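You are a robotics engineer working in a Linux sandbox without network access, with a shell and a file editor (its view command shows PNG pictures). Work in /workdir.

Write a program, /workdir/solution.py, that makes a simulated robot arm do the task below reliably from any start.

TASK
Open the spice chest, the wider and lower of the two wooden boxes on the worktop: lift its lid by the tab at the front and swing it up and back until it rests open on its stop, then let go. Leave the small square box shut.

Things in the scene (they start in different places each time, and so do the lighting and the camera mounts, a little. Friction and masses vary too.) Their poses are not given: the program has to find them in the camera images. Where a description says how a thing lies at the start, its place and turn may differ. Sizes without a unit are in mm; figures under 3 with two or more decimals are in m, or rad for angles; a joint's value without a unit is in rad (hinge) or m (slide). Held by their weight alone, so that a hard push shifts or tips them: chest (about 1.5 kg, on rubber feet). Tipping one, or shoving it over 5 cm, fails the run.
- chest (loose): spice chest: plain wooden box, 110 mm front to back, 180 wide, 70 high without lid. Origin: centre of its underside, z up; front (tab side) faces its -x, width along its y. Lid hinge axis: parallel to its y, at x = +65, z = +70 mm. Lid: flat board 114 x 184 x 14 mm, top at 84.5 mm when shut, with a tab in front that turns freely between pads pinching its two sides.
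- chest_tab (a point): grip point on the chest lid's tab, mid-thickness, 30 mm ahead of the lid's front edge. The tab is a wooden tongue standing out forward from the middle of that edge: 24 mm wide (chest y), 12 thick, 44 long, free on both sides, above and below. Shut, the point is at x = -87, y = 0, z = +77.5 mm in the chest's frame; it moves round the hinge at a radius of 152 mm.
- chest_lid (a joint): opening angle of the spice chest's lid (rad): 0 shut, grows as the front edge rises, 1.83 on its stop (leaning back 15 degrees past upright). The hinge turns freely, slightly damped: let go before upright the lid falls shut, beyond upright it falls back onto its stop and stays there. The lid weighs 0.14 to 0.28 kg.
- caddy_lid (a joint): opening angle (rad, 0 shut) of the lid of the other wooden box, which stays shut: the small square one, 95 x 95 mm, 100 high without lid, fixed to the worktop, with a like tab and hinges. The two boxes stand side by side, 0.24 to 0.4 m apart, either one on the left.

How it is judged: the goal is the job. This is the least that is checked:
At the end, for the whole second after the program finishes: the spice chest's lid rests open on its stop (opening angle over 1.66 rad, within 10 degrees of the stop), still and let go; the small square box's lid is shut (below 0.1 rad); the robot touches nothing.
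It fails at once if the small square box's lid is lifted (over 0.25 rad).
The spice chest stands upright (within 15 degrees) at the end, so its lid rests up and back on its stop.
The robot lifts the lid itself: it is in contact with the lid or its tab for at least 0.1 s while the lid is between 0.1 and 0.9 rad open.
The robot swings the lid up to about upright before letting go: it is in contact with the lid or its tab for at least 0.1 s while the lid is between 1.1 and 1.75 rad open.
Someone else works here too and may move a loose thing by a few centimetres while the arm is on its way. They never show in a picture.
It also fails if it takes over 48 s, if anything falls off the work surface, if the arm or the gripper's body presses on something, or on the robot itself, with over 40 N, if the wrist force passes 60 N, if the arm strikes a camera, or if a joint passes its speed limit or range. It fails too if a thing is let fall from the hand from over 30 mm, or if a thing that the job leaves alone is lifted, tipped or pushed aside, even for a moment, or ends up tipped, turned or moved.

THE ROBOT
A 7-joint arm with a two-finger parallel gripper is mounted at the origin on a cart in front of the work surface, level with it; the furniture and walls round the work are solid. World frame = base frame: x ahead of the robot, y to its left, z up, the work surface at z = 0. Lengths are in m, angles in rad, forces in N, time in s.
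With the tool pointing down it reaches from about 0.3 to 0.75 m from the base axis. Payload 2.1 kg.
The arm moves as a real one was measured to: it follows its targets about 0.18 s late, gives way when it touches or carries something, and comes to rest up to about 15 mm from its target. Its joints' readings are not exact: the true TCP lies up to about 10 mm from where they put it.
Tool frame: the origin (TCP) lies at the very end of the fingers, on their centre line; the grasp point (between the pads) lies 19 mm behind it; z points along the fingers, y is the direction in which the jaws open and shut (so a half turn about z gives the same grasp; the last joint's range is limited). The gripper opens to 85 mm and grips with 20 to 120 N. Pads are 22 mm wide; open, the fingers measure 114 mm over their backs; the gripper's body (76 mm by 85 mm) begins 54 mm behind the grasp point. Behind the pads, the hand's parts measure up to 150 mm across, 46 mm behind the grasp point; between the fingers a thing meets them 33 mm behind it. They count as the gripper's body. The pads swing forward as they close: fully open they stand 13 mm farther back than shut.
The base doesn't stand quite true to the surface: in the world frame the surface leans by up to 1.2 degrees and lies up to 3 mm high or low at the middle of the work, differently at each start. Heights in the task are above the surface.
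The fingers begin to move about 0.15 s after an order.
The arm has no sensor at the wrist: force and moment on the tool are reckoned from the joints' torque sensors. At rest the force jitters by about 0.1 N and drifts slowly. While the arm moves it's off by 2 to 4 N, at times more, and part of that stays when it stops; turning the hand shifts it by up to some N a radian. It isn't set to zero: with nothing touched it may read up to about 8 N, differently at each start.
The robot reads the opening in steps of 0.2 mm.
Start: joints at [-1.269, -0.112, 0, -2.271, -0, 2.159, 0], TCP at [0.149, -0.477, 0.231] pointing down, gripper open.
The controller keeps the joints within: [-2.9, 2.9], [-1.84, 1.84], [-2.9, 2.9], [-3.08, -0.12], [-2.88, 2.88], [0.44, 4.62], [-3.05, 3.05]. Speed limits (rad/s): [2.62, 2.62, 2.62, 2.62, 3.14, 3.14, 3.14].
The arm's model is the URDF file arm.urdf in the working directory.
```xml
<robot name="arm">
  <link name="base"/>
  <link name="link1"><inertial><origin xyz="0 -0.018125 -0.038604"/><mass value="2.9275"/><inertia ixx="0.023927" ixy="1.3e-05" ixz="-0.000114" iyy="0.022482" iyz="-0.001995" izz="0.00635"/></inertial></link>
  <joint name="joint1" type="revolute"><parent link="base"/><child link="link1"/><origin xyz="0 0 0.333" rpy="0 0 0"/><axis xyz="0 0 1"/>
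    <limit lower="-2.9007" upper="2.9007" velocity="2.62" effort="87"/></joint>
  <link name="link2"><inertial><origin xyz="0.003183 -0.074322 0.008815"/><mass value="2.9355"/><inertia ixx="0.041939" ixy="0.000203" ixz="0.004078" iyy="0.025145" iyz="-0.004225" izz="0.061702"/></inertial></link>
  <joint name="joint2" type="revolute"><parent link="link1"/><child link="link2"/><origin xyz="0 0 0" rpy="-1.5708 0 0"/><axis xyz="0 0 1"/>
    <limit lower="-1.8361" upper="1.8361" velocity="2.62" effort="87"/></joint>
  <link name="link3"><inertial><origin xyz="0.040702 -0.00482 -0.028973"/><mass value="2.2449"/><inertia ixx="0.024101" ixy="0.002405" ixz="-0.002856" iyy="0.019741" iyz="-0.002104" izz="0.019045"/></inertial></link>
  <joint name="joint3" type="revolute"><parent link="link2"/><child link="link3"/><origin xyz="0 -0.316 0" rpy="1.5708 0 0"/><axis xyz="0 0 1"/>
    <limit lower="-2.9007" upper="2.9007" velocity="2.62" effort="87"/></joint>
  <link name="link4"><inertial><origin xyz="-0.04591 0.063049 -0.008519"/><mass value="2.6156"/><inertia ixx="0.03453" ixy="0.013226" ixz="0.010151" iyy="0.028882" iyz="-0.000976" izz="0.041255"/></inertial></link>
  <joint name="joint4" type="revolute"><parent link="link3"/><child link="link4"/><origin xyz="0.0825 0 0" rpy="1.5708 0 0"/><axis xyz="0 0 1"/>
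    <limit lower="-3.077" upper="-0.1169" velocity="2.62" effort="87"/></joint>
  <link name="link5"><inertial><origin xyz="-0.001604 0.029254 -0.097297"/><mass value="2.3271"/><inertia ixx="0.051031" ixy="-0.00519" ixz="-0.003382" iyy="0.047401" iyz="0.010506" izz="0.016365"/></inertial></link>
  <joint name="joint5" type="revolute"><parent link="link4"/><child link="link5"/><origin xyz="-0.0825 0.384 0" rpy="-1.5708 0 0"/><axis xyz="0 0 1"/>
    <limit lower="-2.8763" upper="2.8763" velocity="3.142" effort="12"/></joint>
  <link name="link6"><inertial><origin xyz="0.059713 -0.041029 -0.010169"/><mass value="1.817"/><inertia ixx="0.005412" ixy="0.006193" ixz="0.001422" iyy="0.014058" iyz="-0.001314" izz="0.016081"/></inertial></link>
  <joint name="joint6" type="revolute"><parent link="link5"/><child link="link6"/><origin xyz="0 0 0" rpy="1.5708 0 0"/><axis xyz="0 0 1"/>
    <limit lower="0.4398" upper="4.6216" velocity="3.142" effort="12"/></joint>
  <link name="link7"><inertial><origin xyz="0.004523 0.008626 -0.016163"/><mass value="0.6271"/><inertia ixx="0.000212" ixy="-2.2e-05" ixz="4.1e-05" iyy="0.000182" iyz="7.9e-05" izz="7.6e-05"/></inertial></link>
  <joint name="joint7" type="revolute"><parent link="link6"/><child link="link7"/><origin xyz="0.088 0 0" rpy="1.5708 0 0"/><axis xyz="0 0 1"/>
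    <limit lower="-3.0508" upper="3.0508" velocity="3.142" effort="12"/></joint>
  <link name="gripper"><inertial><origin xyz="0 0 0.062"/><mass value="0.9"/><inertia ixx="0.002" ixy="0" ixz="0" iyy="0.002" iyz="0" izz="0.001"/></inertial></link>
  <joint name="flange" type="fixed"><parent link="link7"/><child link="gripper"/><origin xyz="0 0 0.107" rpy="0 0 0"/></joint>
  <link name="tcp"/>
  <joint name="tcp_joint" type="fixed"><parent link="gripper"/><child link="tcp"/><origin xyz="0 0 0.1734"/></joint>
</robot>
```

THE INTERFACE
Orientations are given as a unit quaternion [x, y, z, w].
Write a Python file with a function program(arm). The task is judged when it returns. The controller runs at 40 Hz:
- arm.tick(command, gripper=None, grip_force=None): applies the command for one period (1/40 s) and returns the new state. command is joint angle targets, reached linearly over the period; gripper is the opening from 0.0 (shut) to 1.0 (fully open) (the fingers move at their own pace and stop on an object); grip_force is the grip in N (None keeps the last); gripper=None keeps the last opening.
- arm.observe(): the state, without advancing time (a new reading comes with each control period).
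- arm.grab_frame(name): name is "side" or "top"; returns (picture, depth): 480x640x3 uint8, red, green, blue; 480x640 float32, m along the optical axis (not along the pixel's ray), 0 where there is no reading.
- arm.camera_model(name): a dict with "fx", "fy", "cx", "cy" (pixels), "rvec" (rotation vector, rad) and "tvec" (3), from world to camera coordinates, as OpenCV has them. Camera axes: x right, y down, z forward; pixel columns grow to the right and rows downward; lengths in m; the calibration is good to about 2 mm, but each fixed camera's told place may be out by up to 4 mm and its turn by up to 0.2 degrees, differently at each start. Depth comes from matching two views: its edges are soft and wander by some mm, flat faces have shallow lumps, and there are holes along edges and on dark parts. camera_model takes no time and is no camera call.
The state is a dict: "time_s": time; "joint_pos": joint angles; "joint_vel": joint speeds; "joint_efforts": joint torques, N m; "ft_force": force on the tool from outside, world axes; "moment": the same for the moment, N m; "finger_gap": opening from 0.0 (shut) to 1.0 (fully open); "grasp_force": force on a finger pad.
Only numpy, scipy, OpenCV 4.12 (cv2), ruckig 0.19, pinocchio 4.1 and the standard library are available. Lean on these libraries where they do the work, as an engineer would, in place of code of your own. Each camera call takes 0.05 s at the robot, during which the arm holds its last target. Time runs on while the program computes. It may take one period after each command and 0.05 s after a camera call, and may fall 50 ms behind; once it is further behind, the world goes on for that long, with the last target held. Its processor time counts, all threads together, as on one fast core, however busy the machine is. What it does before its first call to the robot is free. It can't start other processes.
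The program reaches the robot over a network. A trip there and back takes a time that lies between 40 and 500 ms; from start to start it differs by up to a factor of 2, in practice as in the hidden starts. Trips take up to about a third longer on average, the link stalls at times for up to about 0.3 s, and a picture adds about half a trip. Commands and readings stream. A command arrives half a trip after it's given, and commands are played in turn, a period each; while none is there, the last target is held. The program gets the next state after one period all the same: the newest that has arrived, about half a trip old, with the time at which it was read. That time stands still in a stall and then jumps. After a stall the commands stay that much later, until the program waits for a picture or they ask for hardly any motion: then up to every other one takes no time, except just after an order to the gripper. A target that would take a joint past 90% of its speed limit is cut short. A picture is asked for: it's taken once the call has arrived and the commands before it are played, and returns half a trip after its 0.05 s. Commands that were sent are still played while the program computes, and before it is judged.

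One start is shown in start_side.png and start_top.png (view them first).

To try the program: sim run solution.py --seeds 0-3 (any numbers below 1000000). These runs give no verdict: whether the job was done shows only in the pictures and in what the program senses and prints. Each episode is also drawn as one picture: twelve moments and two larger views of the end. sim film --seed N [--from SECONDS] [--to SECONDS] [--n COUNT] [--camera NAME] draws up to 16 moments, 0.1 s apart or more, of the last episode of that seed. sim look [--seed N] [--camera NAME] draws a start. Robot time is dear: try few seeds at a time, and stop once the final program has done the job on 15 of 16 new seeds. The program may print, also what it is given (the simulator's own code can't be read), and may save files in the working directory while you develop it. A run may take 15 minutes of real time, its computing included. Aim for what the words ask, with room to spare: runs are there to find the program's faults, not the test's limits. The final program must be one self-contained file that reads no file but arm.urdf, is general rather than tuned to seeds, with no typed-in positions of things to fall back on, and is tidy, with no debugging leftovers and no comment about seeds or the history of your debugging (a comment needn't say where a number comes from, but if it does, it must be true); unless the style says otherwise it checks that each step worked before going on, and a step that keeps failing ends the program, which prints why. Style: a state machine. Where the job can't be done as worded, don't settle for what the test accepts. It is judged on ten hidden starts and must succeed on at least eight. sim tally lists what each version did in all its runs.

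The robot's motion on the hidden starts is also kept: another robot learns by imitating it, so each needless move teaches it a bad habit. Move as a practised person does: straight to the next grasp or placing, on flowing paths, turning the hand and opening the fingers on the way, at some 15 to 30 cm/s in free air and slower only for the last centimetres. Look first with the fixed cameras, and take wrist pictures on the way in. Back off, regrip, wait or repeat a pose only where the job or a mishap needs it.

View /workdir/start_side.png

View /workdir/start_top.png

```bash
cd /workdir; ls -la; sim --help; sim run --help; sim look --help; sim film --help; nproc; python -c "import matplotlib; print(matplotlib.__version__)"
```

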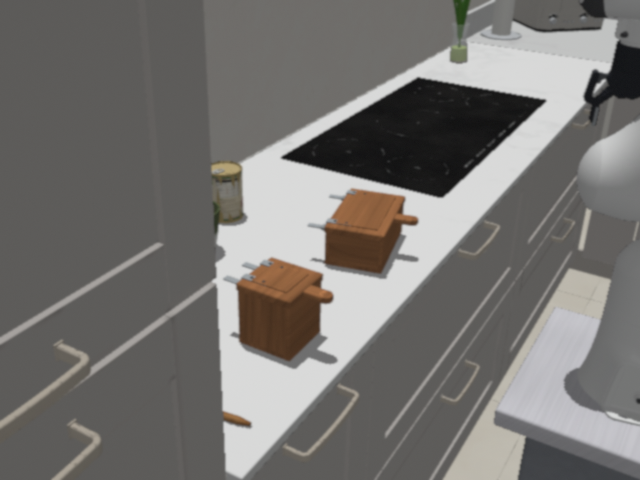

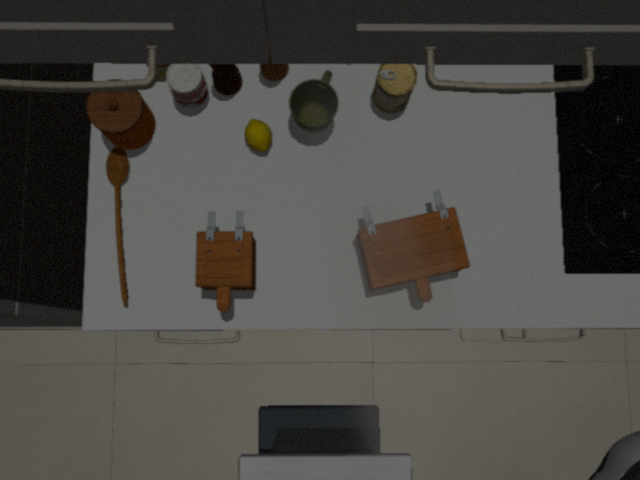

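```text
total 772
drwxr-xr-x  3 agent agent   4096 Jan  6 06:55 .
drwxr-xr-x 23 root  root    4096 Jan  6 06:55 ..
-rw-r--r--  1 agent agent   3548 Jan  1  1970 arm.urdf
drwxr-xr-x  2 agent agent   4096 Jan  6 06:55 pics
-rw-r--r--  1 agent agent 307942 Jan  1  1970 start_side.png
-rw-r--r--  1 agent agent 461925 Jan  1  1970 start_top.png
usage: sim [-h] {run,look,film,tally} ...

positional arguments:
  {run,look,film,tally}

options:
  -h, --help            show this help message and exit
usage: sim run [-h] [--seeds SEEDS] [--film] program

positional arguments:
  program

options:
  -h, --help     show this help message and exit
  --seeds SEEDS
  --film
usage: sim look [-h] [--seed SEED] [--camera CAMERA]

options:
  -h, --help       show this help message and exit
  --seed SEED
  --camera CAMERA
usage: sim film [-h] [--seed SEED] [--from START] [--to STOP] [--n N]
                [--camera CAMERA]

options:
  -h, --help       show this help message and exit
  --seed SEED
  --from START
  --to STOP
  --n N
  --camera CAMERA
4
Traceback (most recent call last):
  File "<string>", line 1, in <module>
    import matplotlib; print(matplotlib.__version__)
    ^^^^^^^^^^^^^^^^^
ModuleNotFoundError: No module named 'matplotlib'
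```

```bash
cd /workdir; mkdir -p data; cat > cap.py <<'E'
import numpy as np, pickle, time
def program(arm):
    s=arm.observe(); print(s)
    d={}
    for n in ("top","side"):
        d[n]=[]
        for i in range(2):
            d[n].append(arm.grab_frame(n)); print(arm.observe()["time_s"])
        d[n+"_m"]=arm.camera_model(n); print(d[n+"_m"])
    pickle.dump(d,open("data/c%d.pkl"%int(time.time()*1000%1e9+np.random.randint(100)),"wb"))
E
sim run cap.py --seeds 0-5; ls data pics
```

```text
seed 0: ran (2.17 s)
  peaks (forces smoothed over 0.04 s; joint_speed as a share of its limit): {'wrist_N': 0.09, 'joint_speed': 0.0}
  printed:
    {'time_s': 0.0, 'joint_pos': array([-1.26900152e+00, -1.12824038e-01,  2.26467595e-05, -2.27018759e+00,
           -9.20928341e-08,  2.15911217e+00,  2.76719521e-06]), 'joint_vel': array([-1.13994631e-03, -7.36698469e-05, -1.38689451e-03, -3.31949941e-04,
            2.15992086e-04,  1.67785130e-03,  1.58631685e-04]), 'joint_efforts': array([ -1.48334313, -28.36789115,  -1.58734564,  25.34413292,
             0.43360925,   3.23733854,   0.2306873 ]), 'ft_force': array([ 1.92596935,  2.44447947, -4.01430307]), 'moment': array([ 0.3956336 , -0.12537727,  0.11188167]), 'grasp_force': 0.0, 'finger_gap': 1.0000585480093676}
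    0.15
    0.3667
    {'fx': 724.9282001175405, 'fy': 724.9282001175405, 'cx': 322.82986779618585, 'cy': 233.5195008311353, 'rvec': array([ 2.15026075, -2.14285497,  0.13667863]), 'tvec': array([0.02787174, 0.5569984 , 1.32777781])}
    0.6
    0.8167
    {'fx': 766.2787300470948, 'fy': 766.2787300470948, 'cx': 314.1706223984004, 'cy': 233.41197509761983, 'rvec': array([ 0.61195202, -2.40706148,  1.43054917]), 'tvec': array([0.46548508, 0.19373264, 1.14365105])}
seed 1: ran (2.18 s)
  peaks (forces smoothed over 0.04 s; joint_speed as a share of its limit): {'wrist_N': 0.07, 'joint_speed': 0.0}
  printed:
    {'time_s': 0.0, 'joint_pos': array([-1.26899964e+00, -1.12829964e-01,  3.05951780e-07, -2.27019285e+00,
            5.90502496e-07,  2.15911663e+00, -7.62099140e-07]), 'joint_vel': array([-0.00112985,  0.00030508,  0.0012362 ,  0.0008332 ,  0.00055351,
            0.00107889,  0.00134778]), 'joint_efforts': array([  0.90954379, -27.06888378,   0.85124289,  22.39126764,
             0.71438799,   2.10327136,   0.11025385]), 'ft_force': array([ 0.01668128, -3.22678399, -1.05932784]), 'moment': array([ 0.00455701, -0.00702641, -0.00208735]), 'grasp_force': 0.0, 'finger_gap': 1.0000585480093676}
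    0.175
    0.3583
    {'fx': 724.9282001175405, 'fy': 724.9282001175405, 'cx': 322.82986779618585, 'cy': 233.5195008311353, 'rvec': array([ 2.15582162, -2.19678052,  0.11275536]), 'tvec': array([0.02006643, 0.52603393, 1.34421525])}
    0.5667
    0.7917
    {'fx': 766.2787300470948, 'fy': 766.2787300470948, 'cx': 314.1706223984004, 'cy': 233.41197509761983, 'rvec': array([ 0.62108335, -2.44460017,  1.43360779]), 'tvec': array([0.46319814, 0.19529772, 1.16651318])}
seed 2: ran (2.01 s)
  peaks (forces smoothed over 0.04 s; joint_speed as a share of its limit): {'wrist_N': 0.06, 'joint_speed': 0.0}
  printed:
    {'time_s': 0.0, 'joint_pos': array([-1.26899240e+00, -1.12820605e-01,  3.39916457e-05, -2.27018668e+00,
           -1.39464743e-06,  2.15911801e+00,  5.09434737e-07]), 'joint_vel': array([ 0.00060121,  0.00124166,  0.00106532, -0.00064232,  0.00100448,
           -0.00031541, -0.00151164]), 'joint_efforts': array([ -0.09583365, -27.97037479,  -0.19823393,  24.30688739,
             0.45557152,   2.62711184,   0.14343192]), 'ft_force': array([-0.15523987, -0.49261329, -3.68351992]), 'moment': array([ 0.08121038, -0.27926889,  0.03194835]), 'grasp_force': 0.0, 'finger_gap': 1.0000585480093676}
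    0.225
    0.3667
    {'fx': 724.9282001175405, 'fy': 724.9282001175405, 'cx': 322.82986779618585, 'cy': 233.5195008311353, 'rvec': array([ 2.11039006, -2.17517727,  0.12553074]), 'tvec': array([0.03341734, 0.53901023, 1.35027981])}
    0.5083
    0.675
    {'fx': 766.2787300470948, 'fy': 766.2787300470948, 'cx': 314.1706223984004, 'cy': 233.41197509761983, 'rvec': array([ 0.6126486 , -2.41007422,  1.40321631]), 'tvec': array([0.49639737, 0.19191899, 1.13683862])}
seed 3: ran (2.09 s)
  peaks (forces smoothed over 0.04 s; joint_speed as a share of its limit): {'wrist_N': 0.07, 'joint_speed': 0.0}
  printed:
    {'time_s': 0.0, 'joint_pos': array([-1.26897557e+00, -1.12831188e-01,  7.83762039e-05, -2.27019152e+00,
            2.77585890e-06,  2.15911935e+00,  8.46653965e-07]), 'joint_vel': array([ 4.38511311e-05,  9.06886387e-04, -3.42750189e-04, -1.27941912e-03,
           -7.90487580e-05, -1.16596092e-03,  1.30489877e-03]), 'joint_efforts': array([ -1.38152727, -25.72538547,  -1.55246417,  22.03362085,
             0.556893  ,   2.19118183,   0.17873204]), 'ft_force': array([1.42633675, 0.58958902, 1.2960019 ]), 'moment': array([-0.01632122, -0.10186284,  0.05471014]), 'grasp_force': 0.0, 'finger_gap': 1.0000585480093676}
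    0.15
    0.3333
    {'fx': 724.9282001175405, 'fy': 724.9282001175405, 'cx': 322.82986779618585, 'cy': 233.5195008311353, 'rvec': array([ 2.13036546, -2.15852629,  0.1383386 ]), 'tvec': array([0.02582604, 0.53605105, 1.34000895])}
    0.5583
    0.7417
    {'fx': 766.2787300470948, 'fy': 766.2787300470948, 'cx': 314.1706223984004, 'cy': 233.41197509761983, 'rvec': array([ 0.68197327, -2.39268162,  1.42538177]), 'tvec': array([0.47270314, 0.19723014, 1.13493257])}
seed 4: ran (2.21 s)
  peaks (forces smoothed over 0.04 s; joint_speed as a share of its limit): {'wrist_N': 0.06, 'joint_speed': 0.0}
  printed:
    {'time_s': 0.0, 'joint_pos': array([-1.26899937e+00, -1.12833322e-01,  1.04201560e-06, -2.27019175e+00,
            7.98504498e-07,  2.15911581e+00, -2.81210338e-06]), 'joint_vel': array([-4.27491917e-04,  1.47337408e-04, -6.62636815e-04,  3.13211397e-05,
            2.99497301e-04, -5.76704314e-04,  1.07600689e-05]), 'joint_efforts': array([  2.28826101, -26.89142931,   2.15931885,  23.19834083,
             1.46961952,   2.47924615,   0.30426192]), 'ft_force': array([-4.22497386, -0.89492494, -0.96670052]), 'moment': array([-0.16212615,  0.5932353 ,  0.20629986]), 'grasp_force': 0.0, 'finger_gap': 1.0000585480093676}
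    0.1833
    0.4167
    {'fx': 724.9282001175405, 'fy': 724.9282001175405, 'cx': 322.82986779618585, 'cy': 233.5195008311353, 'rvec': array([ 2.12724978, -2.19375995,  0.14884469]), 'tvec': array([0.02463672, 0.56297406, 1.327495  ])}
    0.625
    0.8583
    {'fx': 766.2787300470948, 'fy': 766.2787300470948, 'cx': 314.1706223984004, 'cy': 233.41197509761983, 'rvec': array([ 0.68603797, -2.40759432,  1.46027596]), 'tvec': array([0.47026326, 0.23584743, 1.1589414 ])}
seed 5: ran (2.25 s)
  peaks (forces smoothed over 0.04 s; joint_speed as a share of its limit): {'wrist_N': 0.1, 'joint_speed': 0.0}
  printed:
    {'time_s': 0.0, 'joint_pos': array([-1.26899725e+00, -1.12818935e-01,  2.64556935e-05, -2.27018822e+00,
            1.05012305e-06,  2.15911241e+00, -3.06993046e-06]), 'joint_vel': array([-6.79833753e-04, -2.52567764e-04,  2.10646902e-04,  6.44730391e-05,
            5.12625180e-04, -1.65982706e-03, -2.50268919e-03]), 'joint_efforts': array([  0.5971655 , -25.67731646,   0.429804  ,  21.59253586,
             0.80130306,   1.28518888,  -0.23018446]), 'ft_force': array([ 0.03637979, -2.6849043 , -0.71408668]), 'moment': array([-0.93216835,  0.08229296, -0.34495421]), 'grasp_force': 0.0, 'finger_gap': 1.0000585480093676}
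    0.1167
    0.5
    {'fx': 724.9282001175405, 'fy': 724.9282001175405, 'cx': 322.82986779618585, 'cy': 233.5195008311353, 'rvec': array([ 2.11933806, -2.16115941,  0.13809809]), 'tvec': array([0.02459128, 0.54700007, 1.34712329])}
    0.6917
    0.9
    {'fx': 766.2787300470948, 'fy': 766.2787300470948, 'cx': 314.1706223984004, 'cy': 233.41197509761983, 'rvec': array([ 0.60169567, -2.4346808 ,  1.39613894]), 'tvec': array([0.48435435, 0.17463749, 1.13614357])}
6 run
data:
c218587558.pkl
c218587598.pkl
c218587632.pkl
c218587672.pkl
c218596304.pkl
c218596642.pkl

pics:
```

```bash
cd /workdir; cat > viz.py <<'E'
import numpy as np, pickle, glob, cv2
def cloud(dep,m):
    R=cv2.Rodrigues(np.array(m['rvec']))[0]; t=np.array(m['tvec'])
    v,u=np.mgrid[:480,:640]
    P=np.stack([(u-m['cx'])/m['fx']*dep,(v-m['cy'])/m['fy']*dep,dep],-1)
    return (P-t)@R, -R.T@t
rows=[];rows2=[]
for f in sorted(glob.glob('data/c*.pkl')):
    d=pickle.load(open(f,'rb'))
    r=[]
    for n in('top','side'):
        im,dep=d[n][0]; P,c=cloud(dep,d[n+'_m']); print(n,c.round(3), np.std((dep-d[n][1][1])[(dep>0)&(d[n][1][1]>0)]))
        h=cv2.applyColorMap(np.clip((P[...,2]+.02)/.16*255,0,255).astype('u1'),cv2.COLORMAP_TURBO); h[dep==0]=0
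        r+= [im[...,::-1],h]
    rows.append(np.hstack(r))
cv2.imwrite('v1.png',cv2.resize(np.vstack(rows[:3]),None,fx=.75,fy=.75,interpolation=cv2.INTER_AREA));cv2.imwrite('v2.png',cv2.resize(np.vstack(rows[3:]),None,fx=.75,fy=.75,interpolation=cv2.INTER_AREA))
E
python viz.py
```

View /workdir/v1.png

View /workdir/v2.png

```text
top [0.345 0.006 1.402] 0.0100449305
side [-0.067  1.019  0.712] 0.010768478
top [ 0.353 -0.005  1.411] 0.008814208
side [-0.033  1.016  0.736] 0.010959938
top [0.396 0.023 1.388] 0.009632594
side [-0.023  1.034  0.738] 0.01125358
top [0.371 0.017 1.391] 0.008743255
side [-0.052  1.02   0.721] 0.013468601
top [0.391 0.024 1.388] 0.009209545
side [-0.037  1.037  0.737] 0.011713
top [ 0.349 -0.004  1.412] 0.0091571
side [-0.023  1.01   0.731] 0.012371483
```

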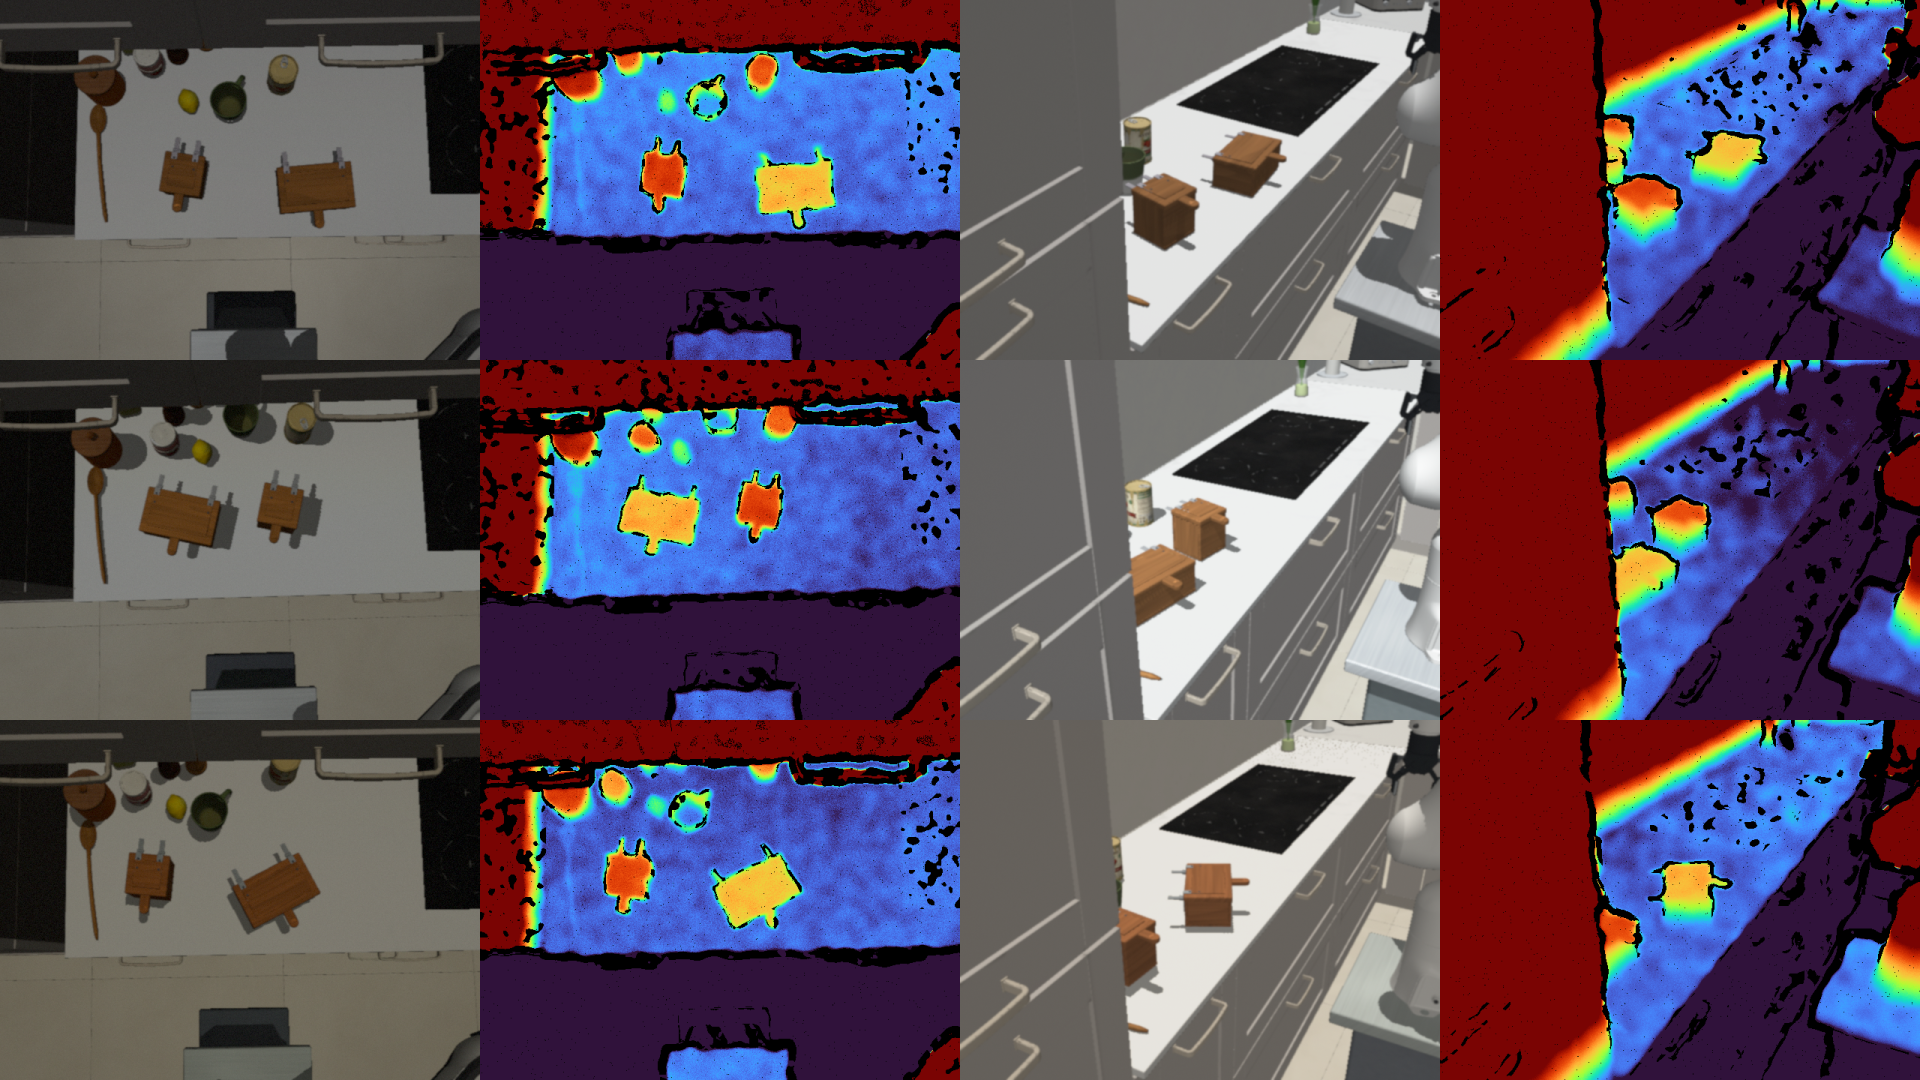

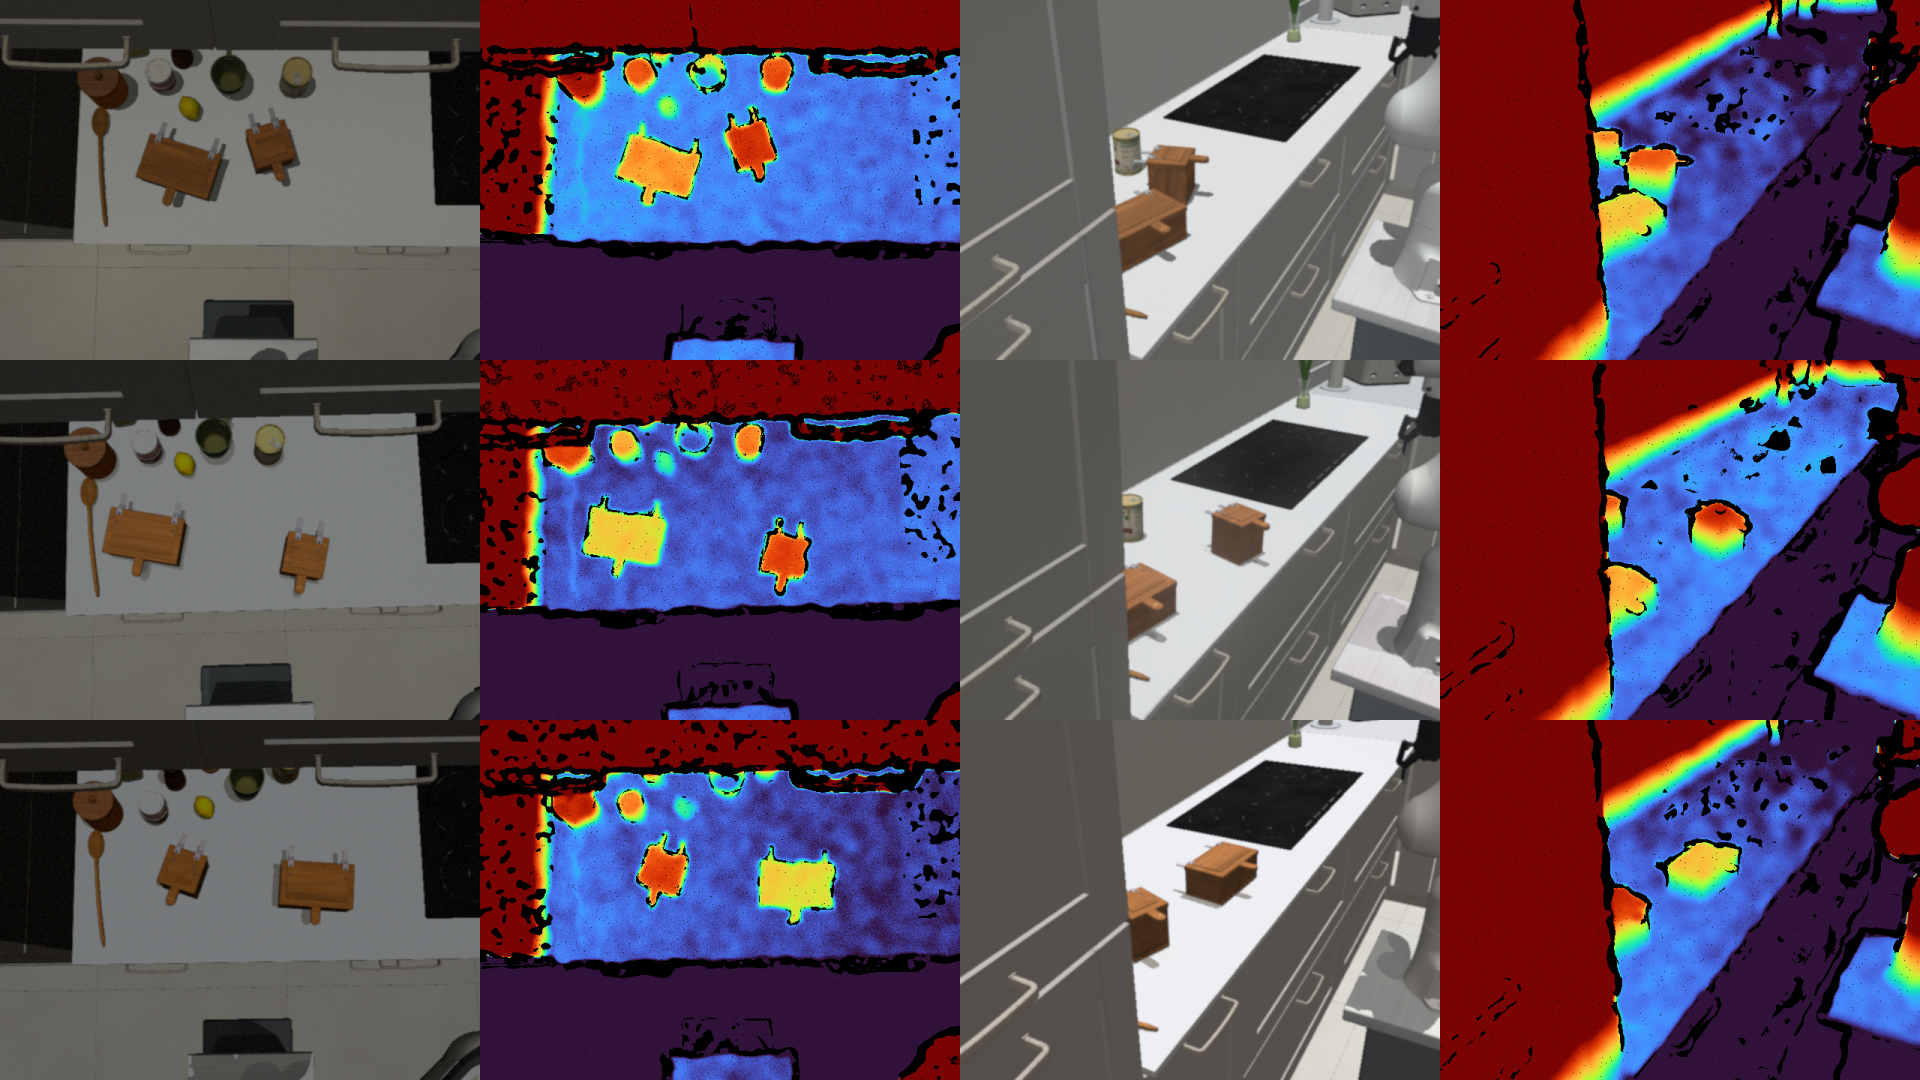

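```bash
cd /workdir; cat > viz2.py <<'E'
exec(open('viz.py').read().split('rows=[]')[0])
fs=sorted(glob.glob('data/c*.pkl'))
out=[]
for f in fs[:6:3]:
    d=pickle.load(open(f,'rb'))
    imgs=[np.zeros((700,700,3),'u1') for _ in range(3)]
    for n,col in(('top',(0,255,0)),('side',(0,128,255))):
        im,dep=d[n][0]; P,c=cloud(dep,d[n+'_m']); P=P[dep>0]
        P=P[(P[:,2]>-.1)]
        for img,(a,b,oa,ob,M) in zip(imgs,[(0,1,.2,.7,P[:,2]>.02),(0,2,.2,.2,(abs(P[:,1])<.45)),(1,2,.7,.2,P[:,0]>.3)]):
            u=((P[M,a]+oa)*500).astype(int); v=699-((P[M,b]+ob)*500).astype(int); k=(u>=0)&(u<700)&(v>=0)&(v<700)
            img[v[k],u[k]]=col
    for img,(oa,ob) in zip(imgs,[(.2,.7),(.2,.2),(.7,.2)]):
        for g in range(0,700,50):
            img[g]=np.maximum(img[g],60);img[:,g]=np.maximum(img[:,g],60)
            cv2.putText(img,'%.1f'%(g/500-oa),(g,690),0,.4,(255,255,255));cv2.putText(img,'%.1f'%((700-g)/500-ob),(0,g),0,.4,(255,255,255))
    out.append(np.hstack(imgs))
cv2.imwrite('v1.png',np.vstack(out))
d=pickle.load(open(fs[2],'rb'))
a=cv2.resize(d['top'][0][0][160:300,290:440,::-1],None,fx=5,fy=5,interpolation=cv2.INTER_CUBIC)
b=cv2.resize(d['side'][0][0][160:300,260:410,::-1],None,fx=5,fy=5,interpolation=cv2.INTER_CUBIC)
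cv2.imwrite('v2.png',np.hstack([cv2.convertScaleAbs(a,alpha=2),b]))
E
python viz2.py; sim look --seed 0 --camera foo
```

View /workdir/v1.png

View /workdir/v2.png

```text
refused: cameras: side, top
```

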